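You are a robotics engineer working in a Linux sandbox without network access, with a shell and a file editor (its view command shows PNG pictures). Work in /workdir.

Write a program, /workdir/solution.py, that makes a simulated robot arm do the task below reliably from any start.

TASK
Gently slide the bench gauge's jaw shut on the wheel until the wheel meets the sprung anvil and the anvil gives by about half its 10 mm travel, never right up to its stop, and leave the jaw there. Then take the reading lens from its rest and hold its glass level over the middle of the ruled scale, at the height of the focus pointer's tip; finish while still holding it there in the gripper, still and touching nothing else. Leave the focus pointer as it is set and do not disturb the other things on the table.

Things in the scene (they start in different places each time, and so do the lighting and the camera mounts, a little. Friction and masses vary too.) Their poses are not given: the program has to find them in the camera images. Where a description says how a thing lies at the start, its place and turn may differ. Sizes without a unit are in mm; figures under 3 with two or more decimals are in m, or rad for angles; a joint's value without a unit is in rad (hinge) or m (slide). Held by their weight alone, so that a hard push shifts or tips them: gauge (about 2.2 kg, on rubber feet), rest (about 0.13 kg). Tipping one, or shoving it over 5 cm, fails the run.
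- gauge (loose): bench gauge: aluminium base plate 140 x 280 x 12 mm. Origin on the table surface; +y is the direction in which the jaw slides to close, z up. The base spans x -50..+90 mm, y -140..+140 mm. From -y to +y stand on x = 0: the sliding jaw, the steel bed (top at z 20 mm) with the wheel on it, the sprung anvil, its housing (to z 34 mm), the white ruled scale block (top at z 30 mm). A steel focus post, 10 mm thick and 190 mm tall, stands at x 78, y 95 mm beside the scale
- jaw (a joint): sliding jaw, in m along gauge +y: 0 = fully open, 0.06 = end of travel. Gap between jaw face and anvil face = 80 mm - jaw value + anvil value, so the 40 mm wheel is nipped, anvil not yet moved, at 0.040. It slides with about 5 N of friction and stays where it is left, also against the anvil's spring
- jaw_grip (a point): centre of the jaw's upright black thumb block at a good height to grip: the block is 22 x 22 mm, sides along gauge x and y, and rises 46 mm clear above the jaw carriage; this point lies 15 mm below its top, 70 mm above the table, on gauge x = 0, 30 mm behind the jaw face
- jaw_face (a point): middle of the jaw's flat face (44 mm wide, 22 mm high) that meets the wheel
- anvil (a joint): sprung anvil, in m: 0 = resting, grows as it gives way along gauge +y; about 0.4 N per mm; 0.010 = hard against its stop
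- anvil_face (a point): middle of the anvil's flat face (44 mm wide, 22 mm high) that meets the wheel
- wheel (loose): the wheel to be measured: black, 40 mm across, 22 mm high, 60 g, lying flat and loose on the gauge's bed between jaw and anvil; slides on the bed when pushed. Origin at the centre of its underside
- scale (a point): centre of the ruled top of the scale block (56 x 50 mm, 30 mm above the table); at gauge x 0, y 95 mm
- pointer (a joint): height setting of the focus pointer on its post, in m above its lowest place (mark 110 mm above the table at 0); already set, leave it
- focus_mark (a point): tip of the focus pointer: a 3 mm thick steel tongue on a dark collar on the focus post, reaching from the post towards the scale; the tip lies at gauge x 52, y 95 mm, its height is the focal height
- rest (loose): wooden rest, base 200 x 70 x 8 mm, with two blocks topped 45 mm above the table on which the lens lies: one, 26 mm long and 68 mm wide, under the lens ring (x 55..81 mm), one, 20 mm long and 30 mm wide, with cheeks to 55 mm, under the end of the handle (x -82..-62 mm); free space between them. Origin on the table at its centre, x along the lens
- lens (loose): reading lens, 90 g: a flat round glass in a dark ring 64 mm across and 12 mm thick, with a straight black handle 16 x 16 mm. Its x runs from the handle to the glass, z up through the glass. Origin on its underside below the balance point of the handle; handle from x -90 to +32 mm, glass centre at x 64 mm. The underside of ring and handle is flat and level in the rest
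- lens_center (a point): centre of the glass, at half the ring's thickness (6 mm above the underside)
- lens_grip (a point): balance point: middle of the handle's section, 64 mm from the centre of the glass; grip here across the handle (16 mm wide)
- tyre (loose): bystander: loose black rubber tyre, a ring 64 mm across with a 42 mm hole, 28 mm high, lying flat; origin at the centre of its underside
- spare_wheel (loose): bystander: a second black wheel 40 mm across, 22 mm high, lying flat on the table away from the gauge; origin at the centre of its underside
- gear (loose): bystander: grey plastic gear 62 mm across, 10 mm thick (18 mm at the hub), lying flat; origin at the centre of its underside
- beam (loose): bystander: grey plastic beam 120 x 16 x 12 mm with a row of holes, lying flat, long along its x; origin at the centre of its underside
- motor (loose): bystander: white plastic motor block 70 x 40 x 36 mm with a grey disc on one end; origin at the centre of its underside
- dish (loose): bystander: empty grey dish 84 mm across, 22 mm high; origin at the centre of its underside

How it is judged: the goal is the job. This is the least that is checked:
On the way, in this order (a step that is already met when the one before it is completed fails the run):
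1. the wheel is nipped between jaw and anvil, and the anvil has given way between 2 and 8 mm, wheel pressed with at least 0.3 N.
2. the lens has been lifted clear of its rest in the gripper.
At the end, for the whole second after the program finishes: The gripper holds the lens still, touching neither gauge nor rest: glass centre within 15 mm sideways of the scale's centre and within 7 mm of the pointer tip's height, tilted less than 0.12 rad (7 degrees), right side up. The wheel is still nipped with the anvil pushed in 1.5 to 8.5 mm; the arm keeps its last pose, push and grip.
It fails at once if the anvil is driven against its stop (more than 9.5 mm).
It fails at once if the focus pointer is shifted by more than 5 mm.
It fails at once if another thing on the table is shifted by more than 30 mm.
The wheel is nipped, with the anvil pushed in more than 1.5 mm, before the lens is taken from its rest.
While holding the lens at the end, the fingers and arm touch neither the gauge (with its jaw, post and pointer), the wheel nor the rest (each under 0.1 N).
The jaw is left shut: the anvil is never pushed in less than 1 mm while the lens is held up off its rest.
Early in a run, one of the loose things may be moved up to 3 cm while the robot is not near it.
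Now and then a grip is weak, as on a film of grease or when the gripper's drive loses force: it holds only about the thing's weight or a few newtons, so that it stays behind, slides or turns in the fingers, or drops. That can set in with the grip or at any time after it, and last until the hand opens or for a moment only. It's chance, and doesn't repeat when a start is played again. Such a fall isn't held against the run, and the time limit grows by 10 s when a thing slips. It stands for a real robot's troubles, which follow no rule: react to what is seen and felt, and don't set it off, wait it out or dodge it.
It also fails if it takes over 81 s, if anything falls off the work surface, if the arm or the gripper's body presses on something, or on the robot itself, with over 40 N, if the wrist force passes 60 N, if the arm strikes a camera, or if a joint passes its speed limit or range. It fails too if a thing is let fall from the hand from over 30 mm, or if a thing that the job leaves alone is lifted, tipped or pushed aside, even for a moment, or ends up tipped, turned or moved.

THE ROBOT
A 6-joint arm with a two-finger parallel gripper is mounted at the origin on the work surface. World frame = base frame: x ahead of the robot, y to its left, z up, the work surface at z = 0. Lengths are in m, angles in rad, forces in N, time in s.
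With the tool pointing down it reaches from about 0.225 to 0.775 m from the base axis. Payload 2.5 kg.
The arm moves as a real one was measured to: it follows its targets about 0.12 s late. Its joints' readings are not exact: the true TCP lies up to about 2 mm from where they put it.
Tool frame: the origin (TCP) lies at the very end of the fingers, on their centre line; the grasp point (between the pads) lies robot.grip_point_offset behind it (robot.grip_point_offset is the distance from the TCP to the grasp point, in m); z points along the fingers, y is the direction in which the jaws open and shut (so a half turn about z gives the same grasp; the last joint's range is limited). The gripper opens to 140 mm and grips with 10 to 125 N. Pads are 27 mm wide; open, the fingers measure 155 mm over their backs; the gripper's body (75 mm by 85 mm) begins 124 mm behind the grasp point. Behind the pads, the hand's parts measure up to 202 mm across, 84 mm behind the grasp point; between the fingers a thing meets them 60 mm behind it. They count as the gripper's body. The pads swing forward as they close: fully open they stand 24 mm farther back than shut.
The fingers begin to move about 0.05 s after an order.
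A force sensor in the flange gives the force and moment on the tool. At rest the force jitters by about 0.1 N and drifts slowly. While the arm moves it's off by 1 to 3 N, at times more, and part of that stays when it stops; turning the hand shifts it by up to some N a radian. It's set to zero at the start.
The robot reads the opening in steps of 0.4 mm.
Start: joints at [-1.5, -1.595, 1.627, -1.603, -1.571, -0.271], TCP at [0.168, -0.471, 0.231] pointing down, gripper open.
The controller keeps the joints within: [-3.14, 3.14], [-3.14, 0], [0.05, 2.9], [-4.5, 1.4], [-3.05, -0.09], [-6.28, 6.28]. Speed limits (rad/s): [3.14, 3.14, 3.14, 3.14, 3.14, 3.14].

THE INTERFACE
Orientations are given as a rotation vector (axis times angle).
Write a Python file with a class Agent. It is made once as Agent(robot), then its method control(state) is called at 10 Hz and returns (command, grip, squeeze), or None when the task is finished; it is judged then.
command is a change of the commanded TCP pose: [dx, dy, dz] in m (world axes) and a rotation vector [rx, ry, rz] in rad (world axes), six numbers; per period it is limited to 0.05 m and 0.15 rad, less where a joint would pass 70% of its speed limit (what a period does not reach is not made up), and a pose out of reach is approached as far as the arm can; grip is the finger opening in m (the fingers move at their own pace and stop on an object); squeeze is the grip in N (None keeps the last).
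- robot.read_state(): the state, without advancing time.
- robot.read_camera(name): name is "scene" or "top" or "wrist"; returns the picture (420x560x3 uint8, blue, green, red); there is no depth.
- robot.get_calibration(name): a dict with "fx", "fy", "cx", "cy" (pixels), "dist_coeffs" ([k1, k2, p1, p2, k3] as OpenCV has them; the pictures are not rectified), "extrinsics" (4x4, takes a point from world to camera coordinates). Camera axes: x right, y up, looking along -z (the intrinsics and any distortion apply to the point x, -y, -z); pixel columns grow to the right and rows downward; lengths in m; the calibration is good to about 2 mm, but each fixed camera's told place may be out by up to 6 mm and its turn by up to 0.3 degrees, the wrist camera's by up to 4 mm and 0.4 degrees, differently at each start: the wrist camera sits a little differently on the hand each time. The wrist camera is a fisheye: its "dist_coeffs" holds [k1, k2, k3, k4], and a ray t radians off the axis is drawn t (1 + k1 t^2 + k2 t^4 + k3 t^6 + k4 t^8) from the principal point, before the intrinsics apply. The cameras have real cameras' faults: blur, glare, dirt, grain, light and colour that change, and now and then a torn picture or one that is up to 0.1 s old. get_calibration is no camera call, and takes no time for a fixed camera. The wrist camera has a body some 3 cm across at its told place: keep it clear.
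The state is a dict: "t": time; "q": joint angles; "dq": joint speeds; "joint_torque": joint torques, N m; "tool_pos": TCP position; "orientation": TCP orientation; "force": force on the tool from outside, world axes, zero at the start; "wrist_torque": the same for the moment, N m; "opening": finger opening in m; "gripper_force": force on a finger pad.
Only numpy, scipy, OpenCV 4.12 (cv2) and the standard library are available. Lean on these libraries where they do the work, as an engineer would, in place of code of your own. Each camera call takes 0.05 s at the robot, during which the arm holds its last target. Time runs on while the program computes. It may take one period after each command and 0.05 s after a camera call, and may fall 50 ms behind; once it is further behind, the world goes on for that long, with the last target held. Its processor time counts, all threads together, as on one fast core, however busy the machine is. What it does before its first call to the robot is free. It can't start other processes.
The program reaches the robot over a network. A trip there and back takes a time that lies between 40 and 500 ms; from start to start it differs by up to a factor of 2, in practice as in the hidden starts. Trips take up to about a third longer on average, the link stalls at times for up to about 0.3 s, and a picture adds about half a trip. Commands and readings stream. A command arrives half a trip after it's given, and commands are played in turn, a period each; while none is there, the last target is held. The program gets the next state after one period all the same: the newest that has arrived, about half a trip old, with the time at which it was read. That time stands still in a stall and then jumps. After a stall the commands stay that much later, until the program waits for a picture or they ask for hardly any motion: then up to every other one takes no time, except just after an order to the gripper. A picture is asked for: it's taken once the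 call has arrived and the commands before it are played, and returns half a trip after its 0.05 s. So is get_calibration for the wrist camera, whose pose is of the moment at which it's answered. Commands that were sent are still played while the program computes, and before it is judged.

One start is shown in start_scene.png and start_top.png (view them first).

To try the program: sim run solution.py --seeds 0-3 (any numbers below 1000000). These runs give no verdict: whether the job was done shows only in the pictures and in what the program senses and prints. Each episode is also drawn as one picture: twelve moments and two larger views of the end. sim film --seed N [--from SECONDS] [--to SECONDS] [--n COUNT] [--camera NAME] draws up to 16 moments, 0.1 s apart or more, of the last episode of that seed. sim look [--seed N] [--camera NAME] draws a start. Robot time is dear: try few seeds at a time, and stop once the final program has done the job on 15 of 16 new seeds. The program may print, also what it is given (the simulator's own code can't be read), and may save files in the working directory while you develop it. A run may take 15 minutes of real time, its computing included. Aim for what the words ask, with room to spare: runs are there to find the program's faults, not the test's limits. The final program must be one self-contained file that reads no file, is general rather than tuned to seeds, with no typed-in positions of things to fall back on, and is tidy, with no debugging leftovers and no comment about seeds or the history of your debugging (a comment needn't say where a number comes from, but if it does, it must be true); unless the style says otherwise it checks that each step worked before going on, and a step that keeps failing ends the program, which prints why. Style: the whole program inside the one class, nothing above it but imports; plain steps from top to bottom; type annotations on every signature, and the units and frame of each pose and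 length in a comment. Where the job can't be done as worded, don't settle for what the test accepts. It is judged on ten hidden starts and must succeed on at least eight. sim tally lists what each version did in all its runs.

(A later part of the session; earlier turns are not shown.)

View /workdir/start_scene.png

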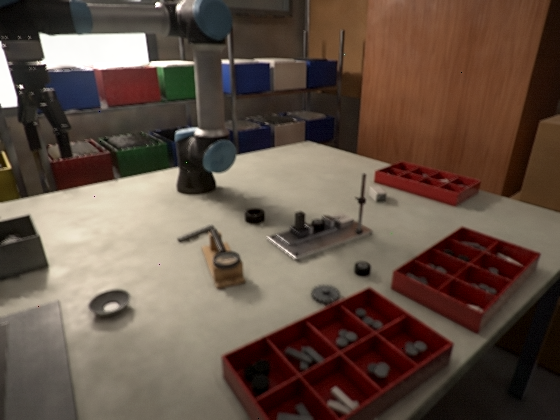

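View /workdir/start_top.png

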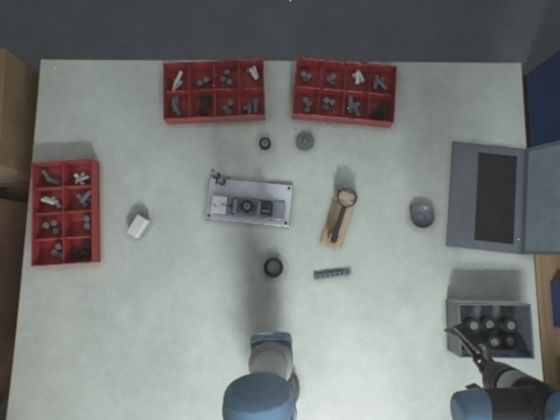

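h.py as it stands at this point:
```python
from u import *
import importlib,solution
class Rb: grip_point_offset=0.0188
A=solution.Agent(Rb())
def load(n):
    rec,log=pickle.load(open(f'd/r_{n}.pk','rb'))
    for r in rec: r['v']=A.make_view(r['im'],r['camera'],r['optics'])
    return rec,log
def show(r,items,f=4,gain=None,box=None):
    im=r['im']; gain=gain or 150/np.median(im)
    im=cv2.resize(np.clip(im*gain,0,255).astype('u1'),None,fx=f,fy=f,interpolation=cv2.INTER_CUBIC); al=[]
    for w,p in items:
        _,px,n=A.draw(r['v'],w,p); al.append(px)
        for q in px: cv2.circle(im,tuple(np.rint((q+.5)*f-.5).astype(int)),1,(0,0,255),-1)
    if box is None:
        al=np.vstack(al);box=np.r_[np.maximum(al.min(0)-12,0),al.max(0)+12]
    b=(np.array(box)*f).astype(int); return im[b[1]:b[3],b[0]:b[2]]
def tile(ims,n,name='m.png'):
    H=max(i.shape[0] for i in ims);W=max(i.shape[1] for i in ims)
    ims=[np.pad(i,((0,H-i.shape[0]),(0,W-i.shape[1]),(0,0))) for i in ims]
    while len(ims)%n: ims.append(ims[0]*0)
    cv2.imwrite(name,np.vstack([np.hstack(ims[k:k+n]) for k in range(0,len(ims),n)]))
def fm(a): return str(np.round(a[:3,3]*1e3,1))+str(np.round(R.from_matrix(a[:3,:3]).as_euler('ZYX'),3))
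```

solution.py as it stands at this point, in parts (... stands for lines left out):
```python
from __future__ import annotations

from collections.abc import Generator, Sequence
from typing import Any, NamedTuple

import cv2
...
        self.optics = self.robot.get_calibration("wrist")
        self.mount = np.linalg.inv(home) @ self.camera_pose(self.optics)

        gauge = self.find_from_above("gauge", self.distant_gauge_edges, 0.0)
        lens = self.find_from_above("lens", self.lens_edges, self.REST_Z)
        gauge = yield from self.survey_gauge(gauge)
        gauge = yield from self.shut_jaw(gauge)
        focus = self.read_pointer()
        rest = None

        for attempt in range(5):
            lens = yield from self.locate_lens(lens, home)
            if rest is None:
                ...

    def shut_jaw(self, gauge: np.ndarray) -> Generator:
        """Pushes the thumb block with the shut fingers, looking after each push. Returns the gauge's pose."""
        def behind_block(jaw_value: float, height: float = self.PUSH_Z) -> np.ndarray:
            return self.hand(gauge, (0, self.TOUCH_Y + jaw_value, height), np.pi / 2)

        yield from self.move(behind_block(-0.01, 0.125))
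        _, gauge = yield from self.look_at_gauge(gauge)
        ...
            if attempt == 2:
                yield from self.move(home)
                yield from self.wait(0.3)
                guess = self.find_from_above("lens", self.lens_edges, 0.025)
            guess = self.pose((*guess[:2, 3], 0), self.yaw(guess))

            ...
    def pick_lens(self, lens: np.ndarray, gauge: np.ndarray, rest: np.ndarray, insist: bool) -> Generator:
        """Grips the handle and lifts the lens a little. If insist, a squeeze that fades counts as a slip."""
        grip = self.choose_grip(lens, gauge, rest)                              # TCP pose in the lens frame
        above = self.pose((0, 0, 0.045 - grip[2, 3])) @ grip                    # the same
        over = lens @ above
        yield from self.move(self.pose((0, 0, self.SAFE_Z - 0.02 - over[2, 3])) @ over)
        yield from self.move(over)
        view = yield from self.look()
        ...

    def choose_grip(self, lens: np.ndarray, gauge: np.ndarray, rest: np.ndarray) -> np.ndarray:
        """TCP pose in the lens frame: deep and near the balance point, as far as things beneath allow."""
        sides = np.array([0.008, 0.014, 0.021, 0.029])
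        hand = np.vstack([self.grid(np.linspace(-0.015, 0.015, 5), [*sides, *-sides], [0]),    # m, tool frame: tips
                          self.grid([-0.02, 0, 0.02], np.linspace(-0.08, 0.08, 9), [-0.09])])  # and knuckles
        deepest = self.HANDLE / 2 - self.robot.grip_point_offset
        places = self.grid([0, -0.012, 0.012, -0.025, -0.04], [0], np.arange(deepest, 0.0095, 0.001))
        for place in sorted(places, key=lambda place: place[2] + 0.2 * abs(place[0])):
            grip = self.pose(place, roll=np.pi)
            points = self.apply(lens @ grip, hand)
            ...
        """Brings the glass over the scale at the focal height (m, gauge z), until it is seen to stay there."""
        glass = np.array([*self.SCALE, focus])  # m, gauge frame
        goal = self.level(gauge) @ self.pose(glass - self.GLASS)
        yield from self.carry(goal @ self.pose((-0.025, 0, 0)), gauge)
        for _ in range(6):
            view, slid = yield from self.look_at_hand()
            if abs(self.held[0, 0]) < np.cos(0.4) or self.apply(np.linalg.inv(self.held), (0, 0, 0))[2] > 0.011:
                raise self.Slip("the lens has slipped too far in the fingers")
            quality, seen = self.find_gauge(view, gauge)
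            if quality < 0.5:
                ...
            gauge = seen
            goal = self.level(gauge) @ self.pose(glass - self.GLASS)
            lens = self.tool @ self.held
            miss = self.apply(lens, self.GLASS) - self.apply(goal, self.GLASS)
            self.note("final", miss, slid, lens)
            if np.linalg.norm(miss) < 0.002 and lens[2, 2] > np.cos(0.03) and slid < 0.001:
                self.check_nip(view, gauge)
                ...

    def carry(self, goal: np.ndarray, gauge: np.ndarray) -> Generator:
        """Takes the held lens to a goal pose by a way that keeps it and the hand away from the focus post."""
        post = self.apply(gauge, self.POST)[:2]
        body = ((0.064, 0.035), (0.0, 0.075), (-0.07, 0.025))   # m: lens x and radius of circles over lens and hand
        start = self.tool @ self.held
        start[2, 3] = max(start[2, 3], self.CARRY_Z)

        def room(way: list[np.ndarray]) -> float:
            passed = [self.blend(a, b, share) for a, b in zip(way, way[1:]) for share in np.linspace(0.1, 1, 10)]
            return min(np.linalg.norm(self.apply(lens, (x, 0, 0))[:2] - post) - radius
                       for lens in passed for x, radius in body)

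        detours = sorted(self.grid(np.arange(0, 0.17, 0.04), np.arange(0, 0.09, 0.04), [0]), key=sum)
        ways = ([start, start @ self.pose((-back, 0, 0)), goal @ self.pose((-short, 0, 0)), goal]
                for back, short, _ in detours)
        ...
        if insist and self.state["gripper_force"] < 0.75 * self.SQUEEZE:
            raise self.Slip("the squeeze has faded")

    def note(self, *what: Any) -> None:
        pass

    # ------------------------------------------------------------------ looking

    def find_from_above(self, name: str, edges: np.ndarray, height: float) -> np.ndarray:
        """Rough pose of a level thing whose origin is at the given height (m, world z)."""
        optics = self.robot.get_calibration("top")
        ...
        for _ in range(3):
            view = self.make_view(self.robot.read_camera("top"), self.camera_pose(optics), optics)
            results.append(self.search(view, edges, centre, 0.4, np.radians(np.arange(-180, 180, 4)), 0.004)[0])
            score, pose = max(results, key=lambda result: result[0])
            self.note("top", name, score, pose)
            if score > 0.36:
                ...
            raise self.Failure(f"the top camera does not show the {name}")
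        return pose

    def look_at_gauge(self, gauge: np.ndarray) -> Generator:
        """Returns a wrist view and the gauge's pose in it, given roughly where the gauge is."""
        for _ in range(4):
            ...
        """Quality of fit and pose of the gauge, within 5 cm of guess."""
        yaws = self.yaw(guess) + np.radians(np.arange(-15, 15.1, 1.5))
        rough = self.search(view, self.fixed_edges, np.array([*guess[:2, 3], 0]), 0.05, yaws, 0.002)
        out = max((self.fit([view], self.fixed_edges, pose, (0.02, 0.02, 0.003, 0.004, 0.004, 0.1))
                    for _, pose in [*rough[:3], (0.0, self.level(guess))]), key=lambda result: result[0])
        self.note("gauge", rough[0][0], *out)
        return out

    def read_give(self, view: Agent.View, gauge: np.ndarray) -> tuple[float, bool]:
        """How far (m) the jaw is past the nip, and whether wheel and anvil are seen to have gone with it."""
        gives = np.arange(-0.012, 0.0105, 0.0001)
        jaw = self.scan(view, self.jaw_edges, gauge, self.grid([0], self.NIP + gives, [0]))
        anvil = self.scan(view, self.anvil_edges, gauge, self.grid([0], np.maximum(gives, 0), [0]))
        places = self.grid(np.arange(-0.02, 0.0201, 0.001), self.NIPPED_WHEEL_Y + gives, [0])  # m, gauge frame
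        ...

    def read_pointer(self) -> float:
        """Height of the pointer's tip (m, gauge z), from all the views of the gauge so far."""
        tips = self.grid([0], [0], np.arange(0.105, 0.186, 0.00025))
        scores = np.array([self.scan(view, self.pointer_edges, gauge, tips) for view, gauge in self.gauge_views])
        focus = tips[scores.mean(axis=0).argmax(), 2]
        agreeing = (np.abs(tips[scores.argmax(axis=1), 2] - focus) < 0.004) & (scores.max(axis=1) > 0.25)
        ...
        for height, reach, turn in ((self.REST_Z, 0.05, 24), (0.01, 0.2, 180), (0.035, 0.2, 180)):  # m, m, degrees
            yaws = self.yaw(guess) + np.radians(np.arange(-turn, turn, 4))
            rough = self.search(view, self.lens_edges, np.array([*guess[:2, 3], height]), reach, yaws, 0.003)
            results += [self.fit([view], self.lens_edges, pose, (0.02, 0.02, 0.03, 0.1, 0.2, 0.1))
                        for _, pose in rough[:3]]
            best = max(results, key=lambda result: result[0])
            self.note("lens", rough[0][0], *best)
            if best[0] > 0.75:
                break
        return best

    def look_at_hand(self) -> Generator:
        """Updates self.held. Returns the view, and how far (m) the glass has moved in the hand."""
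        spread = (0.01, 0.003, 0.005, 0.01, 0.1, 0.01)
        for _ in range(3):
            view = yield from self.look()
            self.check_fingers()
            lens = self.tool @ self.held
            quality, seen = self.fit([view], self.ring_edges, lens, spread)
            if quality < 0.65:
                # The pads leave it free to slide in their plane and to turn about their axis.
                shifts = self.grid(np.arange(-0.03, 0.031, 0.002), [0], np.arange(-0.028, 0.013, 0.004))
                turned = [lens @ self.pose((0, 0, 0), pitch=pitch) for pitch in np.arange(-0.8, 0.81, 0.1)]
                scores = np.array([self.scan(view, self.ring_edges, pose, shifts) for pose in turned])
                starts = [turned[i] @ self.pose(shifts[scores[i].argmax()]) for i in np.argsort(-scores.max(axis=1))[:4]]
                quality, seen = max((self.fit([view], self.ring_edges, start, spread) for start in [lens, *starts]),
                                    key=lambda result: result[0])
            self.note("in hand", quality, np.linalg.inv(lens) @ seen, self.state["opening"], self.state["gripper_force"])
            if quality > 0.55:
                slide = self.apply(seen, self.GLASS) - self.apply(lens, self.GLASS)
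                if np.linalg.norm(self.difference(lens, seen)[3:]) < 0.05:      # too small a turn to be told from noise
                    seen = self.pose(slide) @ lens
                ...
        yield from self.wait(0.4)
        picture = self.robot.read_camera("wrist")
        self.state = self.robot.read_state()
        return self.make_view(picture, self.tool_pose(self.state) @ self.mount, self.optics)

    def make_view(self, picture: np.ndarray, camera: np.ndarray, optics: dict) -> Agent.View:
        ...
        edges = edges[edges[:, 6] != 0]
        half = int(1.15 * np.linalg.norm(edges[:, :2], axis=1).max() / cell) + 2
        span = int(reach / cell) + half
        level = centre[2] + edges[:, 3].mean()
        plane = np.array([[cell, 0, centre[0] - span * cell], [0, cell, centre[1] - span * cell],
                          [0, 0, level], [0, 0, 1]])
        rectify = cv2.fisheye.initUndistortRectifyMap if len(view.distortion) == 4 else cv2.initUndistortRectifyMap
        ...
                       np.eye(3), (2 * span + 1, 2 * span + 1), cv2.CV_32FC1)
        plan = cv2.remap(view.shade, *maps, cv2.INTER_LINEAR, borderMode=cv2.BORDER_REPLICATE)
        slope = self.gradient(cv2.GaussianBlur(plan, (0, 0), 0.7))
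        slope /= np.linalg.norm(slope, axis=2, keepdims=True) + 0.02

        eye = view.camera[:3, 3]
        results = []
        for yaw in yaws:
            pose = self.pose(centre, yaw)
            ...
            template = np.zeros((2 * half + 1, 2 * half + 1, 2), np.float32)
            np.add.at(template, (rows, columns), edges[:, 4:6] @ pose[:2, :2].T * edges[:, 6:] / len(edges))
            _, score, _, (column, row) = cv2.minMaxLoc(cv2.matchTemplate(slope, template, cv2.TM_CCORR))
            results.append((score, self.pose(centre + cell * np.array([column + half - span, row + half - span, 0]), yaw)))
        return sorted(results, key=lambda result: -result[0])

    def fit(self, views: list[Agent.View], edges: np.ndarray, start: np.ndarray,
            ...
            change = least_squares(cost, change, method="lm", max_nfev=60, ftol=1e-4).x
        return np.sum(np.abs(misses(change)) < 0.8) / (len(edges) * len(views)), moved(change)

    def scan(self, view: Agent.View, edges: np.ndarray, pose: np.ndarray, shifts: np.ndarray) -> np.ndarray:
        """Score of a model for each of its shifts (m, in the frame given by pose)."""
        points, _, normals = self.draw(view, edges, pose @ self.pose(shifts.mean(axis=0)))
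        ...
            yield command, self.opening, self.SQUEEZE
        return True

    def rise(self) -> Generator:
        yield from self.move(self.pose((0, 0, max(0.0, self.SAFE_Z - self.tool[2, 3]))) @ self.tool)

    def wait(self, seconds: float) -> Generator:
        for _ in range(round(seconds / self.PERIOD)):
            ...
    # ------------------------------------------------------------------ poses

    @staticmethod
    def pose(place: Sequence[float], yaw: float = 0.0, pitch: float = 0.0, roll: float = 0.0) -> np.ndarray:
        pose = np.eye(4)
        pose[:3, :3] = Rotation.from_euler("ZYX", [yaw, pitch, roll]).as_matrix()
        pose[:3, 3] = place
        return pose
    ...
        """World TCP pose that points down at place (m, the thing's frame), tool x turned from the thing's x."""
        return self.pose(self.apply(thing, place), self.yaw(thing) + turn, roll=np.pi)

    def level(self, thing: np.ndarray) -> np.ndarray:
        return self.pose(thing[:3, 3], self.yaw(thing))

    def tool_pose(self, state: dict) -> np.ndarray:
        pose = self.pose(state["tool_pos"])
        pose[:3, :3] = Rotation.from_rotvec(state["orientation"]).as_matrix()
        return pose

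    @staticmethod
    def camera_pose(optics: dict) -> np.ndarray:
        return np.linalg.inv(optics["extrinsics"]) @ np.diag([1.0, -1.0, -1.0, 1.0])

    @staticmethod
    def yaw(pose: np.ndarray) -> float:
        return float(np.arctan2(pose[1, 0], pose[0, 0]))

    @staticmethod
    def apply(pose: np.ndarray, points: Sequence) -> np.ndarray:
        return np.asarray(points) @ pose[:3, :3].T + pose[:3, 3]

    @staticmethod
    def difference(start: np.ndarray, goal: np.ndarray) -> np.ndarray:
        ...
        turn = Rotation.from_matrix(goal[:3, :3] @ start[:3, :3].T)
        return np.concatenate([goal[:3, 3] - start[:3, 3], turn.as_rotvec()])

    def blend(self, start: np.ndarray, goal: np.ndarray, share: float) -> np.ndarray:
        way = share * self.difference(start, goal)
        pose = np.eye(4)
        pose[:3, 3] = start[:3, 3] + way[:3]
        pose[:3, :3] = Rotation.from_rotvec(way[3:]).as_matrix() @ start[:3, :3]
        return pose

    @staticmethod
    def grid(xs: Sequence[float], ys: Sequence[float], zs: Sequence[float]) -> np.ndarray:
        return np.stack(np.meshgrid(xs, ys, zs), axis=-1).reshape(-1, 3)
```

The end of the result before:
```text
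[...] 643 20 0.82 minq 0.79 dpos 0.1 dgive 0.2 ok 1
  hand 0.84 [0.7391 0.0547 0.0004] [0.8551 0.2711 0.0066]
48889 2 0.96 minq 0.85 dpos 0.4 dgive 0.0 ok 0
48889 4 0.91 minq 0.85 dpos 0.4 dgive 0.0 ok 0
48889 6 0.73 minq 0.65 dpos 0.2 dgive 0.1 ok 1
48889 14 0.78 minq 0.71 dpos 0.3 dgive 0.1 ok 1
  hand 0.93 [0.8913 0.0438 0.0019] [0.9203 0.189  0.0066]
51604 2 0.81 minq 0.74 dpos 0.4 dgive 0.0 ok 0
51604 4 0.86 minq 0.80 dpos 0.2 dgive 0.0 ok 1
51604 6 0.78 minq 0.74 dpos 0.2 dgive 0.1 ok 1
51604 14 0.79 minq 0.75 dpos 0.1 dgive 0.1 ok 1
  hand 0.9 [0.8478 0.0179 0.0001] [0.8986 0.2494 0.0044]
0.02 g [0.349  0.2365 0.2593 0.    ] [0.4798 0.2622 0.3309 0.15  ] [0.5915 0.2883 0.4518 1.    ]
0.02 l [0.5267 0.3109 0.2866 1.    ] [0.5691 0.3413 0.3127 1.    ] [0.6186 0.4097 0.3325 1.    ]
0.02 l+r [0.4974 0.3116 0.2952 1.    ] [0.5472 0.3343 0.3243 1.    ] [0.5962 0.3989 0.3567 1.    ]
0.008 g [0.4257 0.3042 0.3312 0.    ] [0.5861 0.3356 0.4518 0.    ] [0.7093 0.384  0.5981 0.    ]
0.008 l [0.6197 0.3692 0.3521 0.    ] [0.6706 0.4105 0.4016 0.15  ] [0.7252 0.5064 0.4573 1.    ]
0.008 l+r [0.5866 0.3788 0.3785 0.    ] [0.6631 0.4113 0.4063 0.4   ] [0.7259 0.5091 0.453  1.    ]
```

```bash
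cd /workdir; sed -i 's/keepdims=True) + 0.02/keepdims=True) + 0.01/' solution.py; cat > t12.py <<'E'
from h import *
import glob,re
yaws=np.radians(np.arange(-180,180,4))
for f in sorted(glob.glob('d/r_*.pk')):
    rec,_=load(re.findall(r'\d+',f)[0])
    w=[r for r in rec if len(r['v'].distortion)==4]
    if not w: continue
    o=[]
    for r in (rec[0],w[0],w[1]):
        res=A.search(r['v'],A.lens_edges,np.array([.5,0,.045]),.4,yaws,.004);sc,p=res[0]
        sec=max(a for a,q in res if np.linalg.norm(q[:3,3]-p[:3,3])>.05 or abs(np.angle(np.exp(1j*(A.yaw(q)-A.yaw(p)))))>.6)
        o+=[round(sc,2),round(sec,2),(p[:2,3]*1e3).round(),round(A.yaw(p),2),'|']
    print(*o, round(A.search(rec[0]['v'],A.distant_gauge_edges,np.array([.5,0,0]),.4,yaws,.004)[0][0],2))
E
python3 t12.py
```

```text
0.62 0.38 [ 496. -160.] -0.35 | 0.73 0.46 [ 496. -152.] -0.35 | 0.72 0.48 [ 496. -156.] -0.35 | 0.49
0.63 0.38 [ 600. -216.] -0.7 | 0.78 0.49 [ 600. -220.] -0.7 | 0.61 0.45 [ 600. -220.] -0.7 | 0.62
0.66 0.37 [516. 228.] -0.42 | 0.78 0.48 [508. 220.] -0.42 | 0.75 0.52 [508. 220.] -0.42 | 0.5
0.68 0.4 [500. 268.] -0.35 | 0.76 0.57 [492. 272.] -0.35 | 0.47 0.44 [568. 192.] 1.82 | 0.47
0.71 0.5 [560. 264.] 0.77 | 0.77 0.55 [556. 260.] 0.77 | 0.77 0.52 [556. 260.] 0.77 | 0.58
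0.73 0.4 [636. 136.] -0.7 | 0.8 0.5 [644. 132.] -0.7 | 0.77 0.57 [644. 132.] -0.7 | 0.42
0.64 0.39 [ 516. -188.] -0.07 | 0.76 0.47 [ 520. -184.] -0.07 | 0.75 0.48 [ 520. -188.] 0.0 | 0.71
0.62 0.37 [524. 232.] -0.28 | 0.75 0.49 [524. 232.] -0.28 | 0.76 0.51 [524. 232.] -0.28 | 0.4
0.66 0.37 [ 592. -224.] 0.14 | 0.73 0.41 [ 592. -212.] 0.14 | 0.7 0.45 [ 588. -212.] 0.14 | 0.59
0.63 0.35 [ 564. -216.] -0.56 | 0.74 0.43 [ 568. -216.] -0.56 | 0.52 0.43 [ 568. -216.] -0.56 | 0.57
0.71 0.42 [ 652. -156.] 0.77 | 0.68 0.46 [ 656. -156.] 0.77 | 0.57 0.56 [ 756. -144.] 2.65 | 0.47
0.63 0.37 [544. 264.] -0.21 | 0.74 0.55 [544. 264.] -0.21 | 0.75 0.61 [544. 268.] -0.21 | 0.49
0.71 0.4 [620. 284.] -0.56 | 0.73 0.58 [612. 276.] -0.56 | 0.45 0.44 [664. 304.] -1.75 | 0.52
0.61 0.38 [544. 184.] 0.21 | 0.82 0.58 [544. 176.] 0.28 | 0.78 0.6 [544. 180.] 0.21 | 0.6
```

```bash
cd /workdir; python3 - <<'E'
import re
s=open('solution.py').read()
def rep(a,b):
    global s
    assert a in s,a
    s=s.replace(a,b)
rep("from typing import","from operator import itemgetter\nfrom typing import")
a=s.index("    def find_from_above("); b=s.index("    def look_at_gauge")
s=s[:a]+'''    def look_from_above(self) -> list[Agent.View]:
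        """Two views from the top camera, in case one is torn."""
        optics = self.robot.get_calibration("top")
        return [self.make_view(self.robot.read_camera("top"), self.camera_pose(optics), optics) for _ in range(2)]

    def find_on_table(self, views: list[Agent.View], edges: np.ndarray, height: float, sure: float) -> np.ndarray:
        """Rough pose of a level thing with its origin at height (m, world z); the wrist camera has to confirm it.

        The views are searched in turn until one scores above sure.
        """
        centre = np.array([0.5, 0, height])     # m, world: middle of the arm's reach ahead of its base
        results = []
        for view in views:
            results.append(self.search(view, edges, centre, 0.4, np.radians(np.arange(-180, 180, 4)), 0.004)[0])
            self.note("top", *results[-1])
            if results[-1][0] > sure:
                break
        return max(results, key=itemgetter(0))[1]

'''+s[b:]
rep('''        gauge = self.find_from_above("gauge", self.distant_gauge_edges, 0.0)
        lens = self.find_from_above("lens", self.lens_edges, self.REST_Z)
        gauge = yield from self.survey_gauge(gauge)
        gauge = yield from self.shut_jaw(gauge)
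        focus = self.read_pointer()
        rest = None

''','''        overviews = self.look_from_above()
        gauge = self.find_on_table(overviews, self.distant_gauge_edges, 0.0, 0.45)
        gauge = yield from self.survey_gauge(gauge)
        gauge = yield from self.shut_jaw(gauge)
        focus = self.read_pointer()             # m, gauge z

        overviews.append(self.gauge_views[0][0])    # the first wrist view shows most of the table too
        lens = self.find_on_table(overviews, self.lens_edges, self.REST_Z, 0.57)
        rest = None
''')
rep('self.find_from_above("lens", self.lens_edges, 0.025)','self.find_on_table(self.look_from_above(), self.lens_edges, 0.025, 0.57)')
rep("key=lambda result: result[0]","key=itemgetter(0)")
rep("key=lambda result: -result[0]","key=itemgetter(0), reverse=True")
rep("sorted(places, key=lambda place: place[2] + 0.2 * abs(place[0]))","places[np.argsort(places[:, 2] + 0.2 * np.abs(places[:, 0]))]")
rep("        out = max((self.fit([view], self.fixed_edges, pose, (0.02, 0.02, 0.003, 0.004, 0.004, 0.1))\n                    for _, pose in [*rough[:3], (0.0, self.level(guess))]), key=itemgetter(0))\n        self.note(\"gauge\", rough[0][0], *out)\n        return out\n",
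"        starts = [self.level(guess)] + [pose for _, pose in rough[:3]]\n        return self.best_fit(view, self.fixed_edges, starts, (0.02, 0.02, 0.003, 0.004, 0.004, 0.1))\n")
rep('''                quality, seen = max((self.fit([view], self.ring_edges, start, spread) for start in [lens, *starts]),
                                    key=itemgetter(0))
''','''                quality, seen = self.best_fit(view, self.ring_edges, [lens, *starts], spread)
''')
rep('''                starts = [turned[i] @ self.pose(shifts[scores[i].argmax()]) for i in np.argsort(-scores.max(axis=1))[:4]]
''','''                likeliest = np.argsort(-scores.max(axis=1))[:4]
                starts = [turned[i] @ self.pose(shifts[scores[i].argmax()]) for i in likeliest]
''')
rep('''            results += [self.fit([view], self.lens_edges, pose, (0.02, 0.02, 0.03, 0.1, 0.2, 0.1))
                        for _, pose in rough[:3]]
            best = max(results, key=itemgetter(0))
            self.note("lens", rough[0][0], *best)
            if best[0] > 0.75:
                break
        return best
''','''            starts = [pose for _, pose in rough[:3]]
            results.append(self.best_fit(view, self.lens_edges, starts, (0.02, 0.02, 0.03, 0.1, 0.2, 0.1)))
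            if results[-1][0] > 0.75:
                break
        return max(results, key=itemgetter(0))
''')
rep('''    def scan(self''','''    def best_fit(self, view: Agent.View, edges: np.ndarray, starts: list[np.ndarray],
                 spread: Sequence[float]) -> tuple[float, np.ndarray]:
        """The best result of fit() from several starting poses."""
        return max((self.fit([view], edges, start, spread) for start in starts), key=itemgetter(0))

    def scan(self''')
rep('''        return self.make_view(picture, self.tool_pose(self.state) @ self.mount, self.optics)''','''        reached = self.tool_pose(self.state)
        if np.linalg.norm((reached - self.tool)[:3, 3]) > 0.005:                # m: the last goal was out of reach
            self.tool = reached
        return self.make_view(picture, reached @ self.mount, self.optics)''')
rep('''            results.append((score, self.pose(centre + cell * np.array([column + half - span, row + half - span, 0]), yaw)))''','''            place = centre + cell * np.array([column + half - span, row + half - span, 0])
            results.append((score, self.pose(place, yaw)))''')
# unit and frame comments
rep('''        def behind_block(jaw_value: float, height: float = self.PUSH_Z) -> np.ndarray:
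''','''        def behind_block(jaw_value: float, height: float = self.PUSH_Z) -> np.ndarray:
            """World TCP pose at height (m, gauge z) that touches the thumb block at jaw_value (m)."""
''')
rep('''        sides = np.array([0.008, 0.014, 0.021, 0.029])
''','''        sides = np.array([0.008, 0.014, 0.021, 0.029])                          # m, tool y
''')
rep('''        deepest = self.HANDLE / 2 - self.robot.grip_point_offset
''','''        deepest = self.HANDLE / 2 - self.robot.grip_point_offset                # m, lens frame, like places
''')
rep('''        over = lens @ above
''','''        over = lens @ above                                                     # the same in the world
''')
rep("@ grip                    # the same","@ grip                    # that pose raised clear of the handle")
rep('''        post = self.apply(gauge, self.POST)[:2]
''','''        post = self.apply(gauge, self.POST)[:2]                 # m, world x and y
''')
rep('''        def room(way: list[np.ndarray]) -> float:
''','''        def room(way: list[np.ndarray]) -> float:
            """Least distance (m) from the post's axis along a list of lens poses."""
''')
rep('''        detours = sorted(''','''        # m, along lens x: how far it backs out at the start, and how far short of the goal it lines up
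        detours = sorted(''')
rep('''            if abs(self.held[0, 0]) < np.cos(0.4) or self.apply(np.linalg.inv(self.held), (0, 0, 0))[2] > 0.011:
''','''            grip = np.linalg.inv(self.held)     # TCP pose in the lens frame
            if grip[0, 0] < np.cos(0.4) or grip[2, 3] > 0.011:
''')
rep('''            miss = self.apply(lens, self.GLASS) - self.apply(goal, self.GLASS)
''','''            miss = self.apply(lens, self.GLASS) - self.apply(goal, self.GLASS)  # m, world
''')
rep('''        yield from self.carry(goal @''','''        # It stops 25 mm short for a first look, since the ring ends up only 20 mm from the pointer's tip.
        yield from self.carry(goal @''')
rep("        gives = np.arange(-0.012, 0.0105, 0.0001)\n","        gives = np.arange(-0.012, 0.0105, 0.0001)   # m, along gauge y\n")
rep("        tips = self.grid([0], [0], np.arange(0.105, 0.186, 0.00025))\n","        tips = self.grid([0], [0], np.arange(0.105, 0.186, 0.00025))            # m, gauge frame\n")
rep("        spread = (0.01, 0.003, 0.005, 0.01, 0.1, 0.01)\n","        spread = (0.01, 0.003, 0.005, 0.01, 0.1, 0.01)                          # m and rad, lens frame\n")
rep("turn about their axis.","turn about their axis (m, rad; lens frame).")
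rep("self.apply(lens, self.GLASS)\n                if","self.apply(lens, self.GLASS)     # m, world\n                if")
rep('''    def rise(self) -> Generator:
''','''    def rise(self) -> Generator:
        """Takes the TCP straight up to SAFE_Z."""
''')
rep('''roll: float = 0.0) -> np.ndarray:
''','''roll: float = 0.0) -> np.ndarray:
        """Pose from a place (m) and turns (rad) about z, the new y and the new x."""
''')
rep('''    def level(self, thing: np.ndarray) -> np.ndarray:
''','''    def level(self, thing: np.ndarray) -> np.ndarray:
        """A world pose without its tilt."""
''')
rep('''    def tool_pose(self, state: dict) -> np.ndarray:
''','''    def tool_pose(self, state: dict) -> np.ndarray:
        """Measured TCP pose in the world."""
''')
rep('''    def camera_pose(optics: dict) -> np.ndarray:
''','''    def camera_pose(optics: dict) -> np.ndarray:
        """Camera pose in the world, with OpenCV's axes."""
''')
rep('''    def yaw(pose: np.ndarray) -> float:
''','''    def yaw(pose: np.ndarray) -> float:
        """Heading (rad) of a pose's x axis about world z."""
''')
rep('''    def apply(pose: np.ndarray, points: Sequence) -> np.ndarray:
''','''    def apply(pose: np.ndarray, points: Sequence) -> np.ndarray:
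        """Takes points (m) from a pose's own frame to the frame it is given in."""
''')
rep('''share: float) -> np.ndarray:
''','''share: float) -> np.ndarray:
        """The world pose that lies a share of the way from start to goal."""
''')
rep('''zs: Sequence[float]) -> np.ndarray:
''','''zs: Sequence[float]) -> np.ndarray:
        """All combinations as rows of x, y, z; y changes slowest."""
''')
rep('''        eye = view.camera[:3, 3]
''','''        eye = view.camera[:3, 3]                # m, world
''')
rep("        level = centre[2] + edges[:, 3].mean()\n","        level = centre[2] + edges[:, 3].mean()  # m, world z of the plan\n")
open('src.py','w').write(s)
E
cat > mk.sh <<'E'
python3 - <<'P'
import re
s=open('src.py').read()
s=s.replace('''    def note(self, *what: Any) -> None:
        pass

''','')
s=re.sub(r'(?m)^\s*self\.note\(.*\n','',s)
open('solution.py','w').write(s)
P
cat src.py tail.py > dev.py
E
sh mk.sh; awk 'length>120{print FNR": "length}' solution.py; sed -n 1,440p solution.py
```

```text
from __future__ import annotations

from collections.abc import Generator, Sequence
from operator import itemgetter
from typing import Any, NamedTuple

import cv2
import numpy as np
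from scipy.optimize import least_squares
from scipy.spatial.transform import Rotation


class Agent:
    """Shuts the gauge's jaw on the wheel, then holds the lens over the scale. job() lists the steps.

    Lengths are in m and angles in rad unless a comment says mm. A pose is a 4x4 matrix that takes
    points from a thing's own frame to the world frame, unless its comment names another frame;
    the names gauge, lens, rest, tool and goal all stand for such world poses.
    Steps that take time are generators which yield one command per control period.
    """

    class Failure(Exception):
        """A step that could not be made to work."""

    class Slip(Exception):
        """The lens is not held well enough to go on, and has to be picked up again."""

    class View(NamedTuple):
        shade: np.ndarray       # square root of the brightness over its median
        slope: np.ndarray       # gradient of shade, per pixel
        camera: np.ndarray      # camera pose in the world; x right, y down, z ahead
        matrix: np.ndarray      # intrinsics, pixels
        distortion: np.ndarray  # four coefficients for the fisheye, five otherwise

    PERIOD = 0.1                                # s
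    SQUEEZE = 40.0                              # N
    SAFE_Z = 0.225                              # m, world z: TCP height that clears the focus post
    CARRY_Z = 0.110                             # m, world z: lens height that clears the thumb block
    SCALE = np.array([0.0, 0.095])              # m, gauge x and y: centre of the scale
    POST = np.array([0.078, 0.095, 0.0])        # m, gauge frame: foot of the focus post
    TOUCH_Y = -0.0995                           # m, gauge y: TCP when the pads' edge meets the open jaw's thumb block
    PUSH_Z = 0.063                              # m, gauge z: TCP height behind the thumb block
    NIP = 0.040                                 # m, jaw value at which the wheel is just nipped
    NIPPED_WHEEL_Y = 0.015                      # m, gauge y: the wheel's centre at that moment
    GIVE = 0.005                                # m, wanted anvil value
    GLASS = np.array([0.064, 0.0, 0.006])       # m, lens frame: centre of the glass
    REST_Z = 0.045                              # m, world z: underside of the lens on its rest
    HANDLE = 0.016                              # m, width and height of the handle
    OPEN = 0.040                                # m, finger opening on the way to the handle

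    # What the fingers must stay above: x from, x to, y from, y to, top z; mm, gauge and rest frames.
    GAUGE_BLOCKS = ((-50, 90, -140, 140, 14), (-30, 30, -125, 120, 20), (-30, 30, 55, 120, 34),
                    (-26, 26, -52, 55, 43), (-11, 11, -43, -17, 85), (45, 95, 80, 110, 190))
    REST_BLOCKS = ((-100, 100, -35, 35, 8), (55, 81, -34, 34, 45), (-82, -62, -15, 15, 55))

    def __init__(self, robot: Any) -> None:
        self.robot = robot
        self.steps = self.job()
        self.state: dict = {}
        self.opening = 0.0                      # m, commanded finger opening
        self.tool = np.eye(4)                   # commanded TCP pose in the world
        self.mount = np.eye(4)                  # wrist camera pose in the tool frame
        self.optics: dict = {}                  # wrist camera calibration
        self.held: np.ndarray | None = None     # lens pose in the tool frame, while it is gripped
        self.gauge_views: list[tuple[Agent.View, np.ndarray]] = []  # each with the gauge's pose in it

        # Edge models, in mm. Sizes that the task does not give were measured in wrist pictures.
        # Gauge frame, with jaw and anvil at 0 and the wheel at the origin:
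        self.fixed_edges = np.vstack([
            self.box((-49.3, 89.3), (-139, 139), (12, 12), 0, 10),              # base plate
            self.box((-28, 28), (70, 120), (30, 30), -1, 3),                    # scale
            self.disc((78, 95), 10.3, (12, 21), 1, 3),                          # foot of the post
            *[self.disc(screw, 5, (13, 13), 1, 2) for screw in ((78, -128), (-38, -128), (-38, 128))]])
        self.anvil_edges = self.box((-22, 22), (35, 47), (42, 42), -1, 2)
        self.jaw_edges = np.vstack([self.box((-22, 22), (-57, -45), (42, 42), -1, 2),
                                    self.box((-22, 22), (-95, -57), (20, 39), 1, 5)])
        self.wheel_edges = np.vstack([self.disc((0, 0), 12.3, (42.5, 42.5), -1, 3),
                                      self.disc((0, 0), 19.5, (20, 42), 1, 4)])
        self.distant_gauge_edges = np.vstack([
            self.fixed_edges, self.anvil_edges[::2],
            self.box((-50, 90), (-140, 140), (0, 12), 1, 8),                    # base plate's silhouette
            self.box((-30, 30), (-125, 68), (12, 20), 1, 8),                    # bed
            self.box((-22, 22), (-88, -50), (20, 39), 1, 4)])                   # jaw carriage, nearly open
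        # Gauge frame, with the pointer's tip at z = 0:
        tongue = self.box((52, 66), (92, 98), (-1.5, 1.5), 1, 1.5)
        self.pointer_edges = np.vstack([tongue[tongue[:, 4] <= 0], self.disc((78, 95), 10.7, (-5.8, 5.8), 1, 1.5)])
        # Lens frame:
        self.lens_edges = np.vstack([self.disc((64, 0), 31.7, (0.5, 10), 1, 3),
                                     self.disc((64, 0), -27, (9.5, 11.5), 1, 3),
                                     self.box((-90, 31.5), (-7.5, 7.5), (4, 13), 1, 3)])
        self.ring_edges = self.lens_edges[self.lens_edges[:, 0] > 0.015]        # the part ahead of the fingers
        # The shut pads as the wrist camera sees them; x, y, z = tool -y, -z, +x:
        pads = self.box((-7, 7), (0, 30), (13.5, 13.5), 1, 1)
        self.finger_edges = pads[pads[:, 5] <= 0]

    def control(self, state: dict) -> tuple | None:
        self.state = state
        try:
            return next(self.steps, None)
        except self.Failure as why:
            print(f"Stopped: {why}")
            return None

    # ------------------------------------------------------------------ the job

    def job(self) -> Generator:
        self.tool = home = self.tool_pose(self.state)
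        self.optics = self.robot.get_calibration("wrist")
        self.mount = np.linalg.inv(home) @ self.camera_pose(self.optics)

        overviews = self.look_from_above()
        gauge = self.find_on_table(overviews, self.distant_gauge_edges, 0.0, 0.45)
        gauge = yield from self.survey_gauge(gauge)
        gauge = yield from self.shut_jaw(gauge)
        focus = self.read_pointer()             # m, gauge z

        overviews.append(self.gauge_views[0][0])    # the first wrist view shows most of the table too
        lens = self.find_on_table(overviews, self.lens_edges, self.REST_Z, 0.57)
        rest = None
        for attempt in range(5):
            lens = yield from self.locate_lens(lens, home)
            if rest is None:
                rest = self.pose((*lens[:2, 3], 0), self.yaw(lens))
            try:
                yield from self.pick_lens(lens, gauge, rest, insist=attempt < 3)
                lens = rest @ self.pose((0, 0, self.REST_Z))    # from here on it goes back there if it slips
                yield from self.hold_over_scale(gauge, focus)
                return
            except self.Slip as why:
                print(f"Slip: {why}")
                lens = yield from self.let_go(lens, gauge)
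        raise self.Failure("the lens keeps slipping")

    def survey_gauge(self, gauge: np.ndarray) -> Generator:
        """Looks at the gauge from two places, corrects the camera's mount, and returns the gauge's pose."""
        for place in ((-0.05, 0.0, self.SAFE_Z), (-0.04, -0.07, 0.14)):         # m, gauge frame
            yield from self.move(self.hand(gauge, place))
            _, gauge = yield from self.look_at_gauge(gauge)

        # The gauge stands on the table, so the height it seems to have is the camera's error.
        self.mount[2, 3] += gauge[2, 3]
        # Sideways, the error shows in where the shut fingertips appear.
        pads = np.array([[0, 0, 1, 0], [-1, 0, 0, 0], [0, -1, 0, 0], [0, 0, 0, 1.0]])  # pose in the tool frame
        steps = np.arange(-0.008, 0.0081, 0.0004)
        shifts = self.grid(steps, [0], steps)                                   # m, the pads' frame
        score = np.mean([self.scan(view._replace(camera=self.mount), self.finger_edges, pads, shifts)
                         for view, _ in self.gauge_views], axis=0)
        if score.max() < 0.2:
            raise self.Failure("the wrist camera does not show the fingertips")
        self.mount[:3, 3] -= pads[:3, :3] @ shifts[score.argmax()]
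        return gauge

    def shut_jaw(self, gauge: np.ndarray) -> Generator:
        """Pushes the thumb block with the shut fingers, looking after each push. Returns the gauge's pose."""
        def behind_block(jaw_value: float, height: float = self.PUSH_Z) -> np.ndarray:
            """World TCP pose at height (m, gauge z) that touches the thumb block at jaw_value (m)."""
            return self.hand(gauge, (0, self.TOUCH_Y + jaw_value, height), np.pi / 2)

        yield from self.move(behind_block(-0.01, 0.125))
        _, gauge = yield from self.look_at_gauge(gauge)
        yield from self.move(behind_block(-0.01, 0.1))
        if not (yield from self.move(behind_block(-0.01), 0.06, 12)):
            raise self.Failure("the fingers met something on their way down behind the thumb block")

        pushed = self.NIP - 0.002               # m, jaw value by the arm's own reckoning; first short of the nip
        for _ in range(6):
            goal = behind_block(pushed)
            far = np.linalg.norm(goal[:3, 3] - self.tool[:3, 3]) > 0.015
            if not (yield from self.move(goal, 0.03 if far else 0.008, 20)):
                raise self.Failure("the jaw does not slide")
            view, seen = yield from self.look_at_gauge(gauge)
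            missing = self.GIVE - self.read_give(view, seen)[0]
            if missing < 0.0006:
                break
            pushed += missing if missing < 0.003 else missing - 0.0015
            pushed = min(pushed, self.NIP + self.GIVE + 0.0025)                 # never near the stop, whatever is seen

        yield from self.move(behind_block(pushed - 0.008), 0.04)
        view, gauge = yield from self.look_at_gauge(gauge)
        self.check_nip(view, gauge)
        return gauge

    def locate_lens(self, guess: np.ndarray, home: np.ndarray) -> Generator:
        """Returns the pose of the lens, which lies near guess or else is sought from the top camera."""
        self.opening = self.OPEN
        for attempt in range(3):
            yield from self.rise()
            if attempt == 2:
                yield from self.move(home)
                yield from self.wait(0.3)
                guess = self.find_on_table(self.look_from_above(), self.lens_edges, 0.025, 0.57)
            guess = self.pose((*guess[:2, 3], 0), self.yaw(guess))

            side = 0.05 if self.apply(np.linalg.inv(guess), self.tool[:3, 3])[1] > 0 else -0.05
            yield from self.move(self.hand(guess, (-0.06, side, self.SAFE_Z)))  # m, the guess's frame
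            first = yield from self.look()
            quality, lens = self.find_lens(first, guess)
            if quality < 0.45:
                continue
            guess = lens

            # A second view from one side gives the height and the slope of the handle.
            side = -0.05 if self.apply(np.linalg.inv(lens), first.camera[:3, 3])[1] > 0 else 0.05
            above = self.pose((*lens[:2, 3], 0), self.yaw(lens))
            yield from self.move(self.hand(above, (-0.05, side, self.SAFE_Z)))  # m, level frame under the lens
            second = yield from self.look()
            quality, lens = self.fit([first, second], self.lens_edges, lens, (0.02, 0.02, 0.02, 0.2, 0.2, 0.1))
            if quality > 0.55:
                return self.settled(lens)
        raise self.Failure("the lens cannot be found")

    def settled(self, lens: np.ndarray) -> np.ndarray:
        """The lens's pose without its roll, which the pads undo, and exact if it lies flat on rest or table."""
        pitch = -np.arcsin(lens[2, 0])
        for height in (self.REST_Z, 0.0):       # m, world z
            if abs(pitch) < 0.04 and abs(lens[2, 3] - height) < 0.006:
                return self.pose((*lens[:2, 3], height), self.yaw(lens))
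        middle = (0, 0, self.HANDLE / 2)        # m, lens frame
        return self.pose(self.apply(lens, middle), self.yaw(lens), pitch) @ self.pose(np.negative(middle))

    def pick_lens(self, lens: np.ndarray, gauge: np.ndarray, rest: np.ndarray, insist: bool) -> Generator:
        """Grips the handle and lifts the lens a little. If insist, a squeeze that fades counts as a slip."""
        grip = self.choose_grip(lens, gauge, rest)                              # TCP pose in the lens frame
        above = self.pose((0, 0, 0.045 - grip[2, 3])) @ grip                    # that pose raised clear of the handle
        over = lens @ above                                                     # the same in the world
        yield from self.move(self.pose((0, 0, self.SAFE_Z - 0.02 - over[2, 3])) @ over)
        yield from self.move(over)
        view = yield from self.look()
        quality, seen = self.fit([view], self.lens_edges, lens, (0.01, 0.01, 0.003, 0.003, 0.003, 0.05))
        if quality < 0.4:
            raise self.Slip("the lens is not where it was seen")
        lens = self.pose((*seen[:2, 3], lens[2, 3]), self.yaw(seen), -np.arcsin(lens[2, 0]))
        yield from self.move(lens @ above)
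        if not (yield from self.move(lens @ grip, 0.06, 12)):
            raise self.Slip("the fingers met something beside the handle")

        self.opening = 0.0
        yield from self.wait(0.5)
        self.held = np.linalg.inv(grip)
        yield from self.look_at_hand()
        self.check_squeeze(insist)
        yield from self.move(self.pose((0, 0, 0.02)) @ self.tool, 0.06)
        _, slid = yield from self.look_at_hand()
        if slid > 0.004:
            raise self.Slip("the lens did not rise with the fingers")
        self.check_squeeze(insist)

    def choose_grip(self, lens: np.ndarray, gauge: np.ndarray, rest: np.ndarray) -> np.ndarray:
        """TCP pose in the lens frame: deep and near the balance point, as far as things beneath allow."""
        sides = np.array([0.008, 0.014, 0.021, 0.029])                          # m, tool y
        hand = np.vstack([self.grid(np.linspace(-0.015, 0.015, 5), [*sides, *-sides], [0]),    # m, tool frame: tips
                          self.grid([-0.02, 0, 0.02], np.linspace(-0.08, 0.08, 9), [-0.09])])  # and knuckles
        deepest = self.HANDLE / 2 - self.robot.grip_point_offset                # m, lens frame, like places
        places = self.grid([0, -0.012, 0.012, -0.025, -0.04], [0], np.arange(deepest, 0.0095, 0.001))
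        for place in places[np.argsort(places[:, 2] + 0.2 * np.abs(places[:, 0]))]:
            grip = self.pose(place, roll=np.pi)
            points = self.apply(lens @ grip, hand)
            floor = np.zeros(len(points))       # m, world z
            for thing, blocks in ((gauge, self.GAUGE_BLOCKS), (rest, self.REST_BLOCKS)):
                x, y, _ = self.apply(np.linalg.inv(thing), points).T
                for x0, x1, y0, y1, top in np.array(blocks) / 1000:
                    floor = np.maximum(floor, top * ((x0 < x) & (x < x1) & (y0 < y) & (y < y1)))
            if np.all(points[:, 2] - floor > 0.004):
                return grip
        raise self.Failure("the lens lies where the fingers cannot reach its handle")

    def hold_over_scale(self, gauge: np.ndarray, focus: float) -> Generator:
        """Brings the glass over the scale at the focal height (m, gauge z), until it is seen to stay there."""
        glass = np.array([*self.SCALE, focus])  # m, gauge frame
        goal = self.level(gauge) @ self.pose(glass - self.GLASS)
        # It stops 25 mm short for a first look, since the ring ends up only 20 mm from the pointer's tip.
        yield from self.carry(goal @ self.pose((-0.025, 0, 0)), gauge)
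        for _ in range(6):
            view, slid = yield from self.look_at_hand()
            grip = np.linalg.inv(self.held)     # TCP pose in the lens frame
            if grip[0, 0] < np.cos(0.4) or grip[2, 3] > 0.011:
                raise self.Slip("the lens has slipped too far in the fingers")
            quality, seen = self.find_gauge(view, gauge)
            if quality < 0.5:
                continue
            gauge = seen
            goal = self.level(gauge) @ self.pose(glass - self.GLASS)
            lens = self.tool @ self.held
            miss = self.apply(lens, self.GLASS) - self.apply(goal, self.GLASS)  # m, world
            if np.linalg.norm(miss) < 0.002 and lens[2, 2] > np.cos(0.03) and slid < 0.001:
                self.check_nip(view, gauge)
                print(f"Holding the glass {focus * 1000:.1f} mm above the table")
                return
            yield from self.move(goal @ np.linalg.inv(self.held), 0.08)
        if quality < 0.5:
            raise self.Failure("the wrist camera does not show the gauge under the lens")
        raise self.Slip("the lens keeps creeping in the fingers")

    def carry(self, goal: np.ndarray, gauge: np.ndarray) -> Generator:
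        """Takes the held lens to a goal pose by a way that keeps it and the hand away from the focus post."""
        post = self.apply(gauge, self.POST)[:2]                 # m, world x and y
        body = ((0.064, 0.035), (0.0, 0.075), (-0.07, 0.025))   # m: lens x and radius of circles over lens and hand
        start = self.tool @ self.held
        start[2, 3] = max(start[2, 3], self.CARRY_Z)

        def room(way: list[np.ndarray]) -> float:
            """Least distance (m) from the post's axis along a list of lens poses."""
            passed = [self.blend(a, b, share) for a, b in zip(way, way[1:]) for share in np.linspace(0.1, 1, 10)]
            return min(np.linalg.norm(self.apply(lens, (x, 0, 0))[:2] - post) - radius
                       for lens in passed for x, radius in body)

        # m, along lens x: how far it backs out at the start, and how far short of the goal it lines up
        detours = sorted(self.grid(np.arange(0, 0.17, 0.04), np.arange(0, 0.09, 0.04), [0]), key=sum)
        ways = ([start, start @ self.pose((-back, 0, 0)), goal @ self.pose((-short, 0, 0)), goal]
                for back, short, _ in detours)
        over_the_top = [self.pose((0, 0, self.SAFE_Z - end[2, 3])) @ end for end in (start, goal)] + [goal]
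        for lens in next((way for way in ways if room(way) > 0.035), over_the_top):
            yield from self.move(lens @ np.linalg.inv(self.held), 0.25)

    def let_go(self, place: np.ndarray, gauge: np.ndarray) -> Generator:
        """Lays the lens at a world pose if it is still in the fingers, and opens. Returns where it should be."""
        if self.held is not None:
            try:
                if np.linalg.norm((self.tool @ self.held - place)[:2, 3]) > 0.03:
                    yield from self.carry(self.pose((0, 0, self.CARRY_Z - place[2, 3])) @ place, gauge)
                    yield from self.move(self.pose((0, 0, 0.025)) @ place @ np.linalg.inv(self.held), 0.15)
                    yield from self.look_at_hand()
                if (self.tool @ self.held - place)[2, 3] > 0.004:
                    yield from self.move(self.pose((0, 0, 0.004)) @ place @ np.linalg.inv(self.held), 0.04, 8)
            except self.Slip:
                place = self.tool @ self.held
        self.held, self.opening = None, self.OPEN
        yield from self.wait(0.4)
        return place

    # ------------------------------------------------------------------ checks

    def check_nip(self, view: Agent.View, gauge: np.ndarray) -> None:
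        give, nipped = self.read_give(view, gauge)
        if not nipped:
            raise self.Failure("the wheel is not nipped between jaw and anvil")
        if abs(give - self.GIVE) > 0.0025:
            raise self.Failure(f"the anvil has given {give * 1000:.1f} mm, not about half its travel")
        print(f"The anvil has given {give * 1000:.1f} mm")

    def check_fingers(self) -> None:
        if self.held is not None and self.state["opening"] < self.HANDLE / 2:
            raise self.Slip("the fingers are empty")

    def check_squeeze(self, insist: bool) -> None:
        if insist and self.state["gripper_force"] < 0.75 * self.SQUEEZE:
            raise self.Slip("the squeeze has faded")

    # ------------------------------------------------------------------ looking

    def look_from_above(self) -> list[Agent.View]:
        """Two views from the top camera, in case one is torn."""
        optics = self.robot.get_calibration("top")
        return [self.make_view(self.robot.read_camera("top"), self.camera_pose(optics), optics) for _ in range(2)]

    def find_on_table(self, views: list[Agent.View], edges: np.ndarray, height: float, sure: float) -> np.ndarray:
        """Rough pose of a level thing with its origin at height (m, world z); the wrist camera has to confirm it.

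        The views are searched in turn until one scores above sure.
        """
        centre = np.array([0.5, 0, height])     # m, world: middle of the arm's reach ahead of its base
        results = []
        for view in views:
            results.append(self.search(view, edges, centre, 0.4, np.radians(np.arange(-180, 180, 4)), 0.004)[0])
            if results[-1][0] > sure:
                break
        return max(results, key=itemgetter(0))[1]

    def look_at_gauge(self, gauge: np.ndarray) -> Generator:
        """Returns a wrist view and the gauge's pose in it, given roughly where the gauge is."""
        for _ in range(4):
            view = yield from self.look()
            quality, seen = self.find_gauge(view, gauge)
            if quality > 0.55:
                self.gauge_views.append((view, seen))
                return view, seen
        raise self.Failure("the wrist camera does not show the gauge")

    def find_gauge(self, view: Agent.View, guess: np.ndarray) -> tuple[float, np.ndarray]:
        """Quality of fit and pose of the gauge, within 5 cm of guess."""
        yaws = self.yaw(guess) + np.radians(np.arange(-15, 15.1, 1.5))
        rough = self.search(view, self.fixed_edges, np.array([*guess[:2, 3], 0]), 0.05, yaws, 0.002)
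        starts = [self.level(guess)] + [pose for _, pose in rough[:3]]
        return self.best_fit(view, self.fixed_edges, starts, (0.02, 0.02, 0.003, 0.004, 0.004, 0.1))

    def read_give(self, view: Agent.View, gauge: np.ndarray) -> tuple[float, bool]:
        """How far (m) the jaw is past the nip, and whether wheel and anvil are seen to have gone with it."""
        gives = np.arange(-0.012, 0.0105, 0.0001)   # m, along gauge y
        jaw = self.scan(view, self.jaw_edges, gauge, self.grid([0], self.NIP + gives, [0]))
        anvil = self.scan(view, self.anvil_edges, gauge, self.grid([0], np.maximum(gives, 0), [0]))
        places = self.grid(np.arange(-0.02, 0.0201, 0.001), self.NIPPED_WHEEL_Y + gives, [0])  # m, gauge frame
        wheel = self.scan(view, self.wheel_edges, gauge, places).reshape(len(gives), -1).max(axis=1)
        best = np.argmax(jaw + wheel + anvil)
        return gives[best], wheel[best] + anvil[best] - anvil[0] > 0.2

    def read_pointer(self) -> float:
        """Height of the pointer's tip (m, gauge z), from all the views of the gauge so far."""
        tips = self.grid([0], [0], np.arange(0.105, 0.186, 0.00025))            # m, gauge frame
        scores = np.array([self.scan(view, self.pointer_edges, gauge, tips) for view, gauge in self.gauge_views])
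        focus = tips[scores.mean(axis=0).argmax(), 2]
        agreeing = (np.abs(tips[scores.argmax(axis=1), 2] - focus) < 0.004) & (scores.max(axis=1) > 0.25)
        if agreeing.sum() < 2:
            raise self.Failure("the focus pointer's height cannot be read")
        return focus

    def find_lens(self, view: Agent.View, guess: np.ndarray) -> tuple[float, np.ndarray]:
        """Quality of fit and pose of the lens: first sought close to guess, then lying anywhere near it."""
        results = []
        for height, reach, turn in ((self.REST_Z, 0.05, 24), (0.01, 0.2, 180), (0.035, 0.2, 180)):  # m, m, degrees
            yaws = self.yaw(guess) + np.radians(np.arange(-turn, turn, 4))
            rough = self.search(view, self.lens_edges, np.array([*guess[:2, 3], height]), reach, yaws, 0.003)
            starts = [pose for _, pose in rough[:3]]
            results.append(self.best_fit(view, self.lens_edges, starts, (0.02, 0.02, 0.03, 0.1, 0.2, 0.1)))
            if results[-1][0] > 0.75:
                break
        return max(results, key=itemgetter(0))

    def look_at_hand(self) -> Generator:
        """Updates self.held. Returns the view, and how far (m) the glass has moved in the hand."""
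        spread = (0.01, 0.003, 0.005, 0.01, 0.1, 0.01)                          # m and rad, lens frame
        for _ in range(3):
            view = yield from self.look()
            self.check_fingers()
            lens = self.tool @ self.held
            quality, seen = self.fit([view], self.ring_edges, lens, spread)
            if quality < 0.65:
                # The pads leave it free to slide in their plane and to turn about their axis (m, rad; lens frame).
                shifts = self.grid(np.arange(-0.03, 0.031, 0.002), [0], np.arange(-0.028, 0.013, 0.004))
                turned = [lens @ self.pose((0, 0, 0), pitch=pitch) for pitch in np.arange(-0.8, 0.81, 0.1)]
                scores = np.array([self.scan(view, self.ring_edges, pose, shifts) for pose in turned])
                likeliest = np.argsort(-scores.max(axis=1))[:4]
                starts = [turned[i] @ self.pose(shifts[scores[i].argmax()]) for i in likeliest]
                quality, seen = self.best_fit(view, self.ring_edges, [lens, *starts], spread)
            if quality > 0.55:
                slide = self.apply(seen, self.GLASS) - self.apply(lens, self.GLASS)     # m, world
                if np.linalg.norm(self.difference(lens, seen)[3:]) < 0.05:      # too small a turn to be told from noise
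                    seen = self.pose(slide) @ lens
                self.held = np.linalg.inv(self.tool) @ seen
                return view, np.linalg.norm(slide)
        raise self.Slip("the lens is not seen in the fingers")
```

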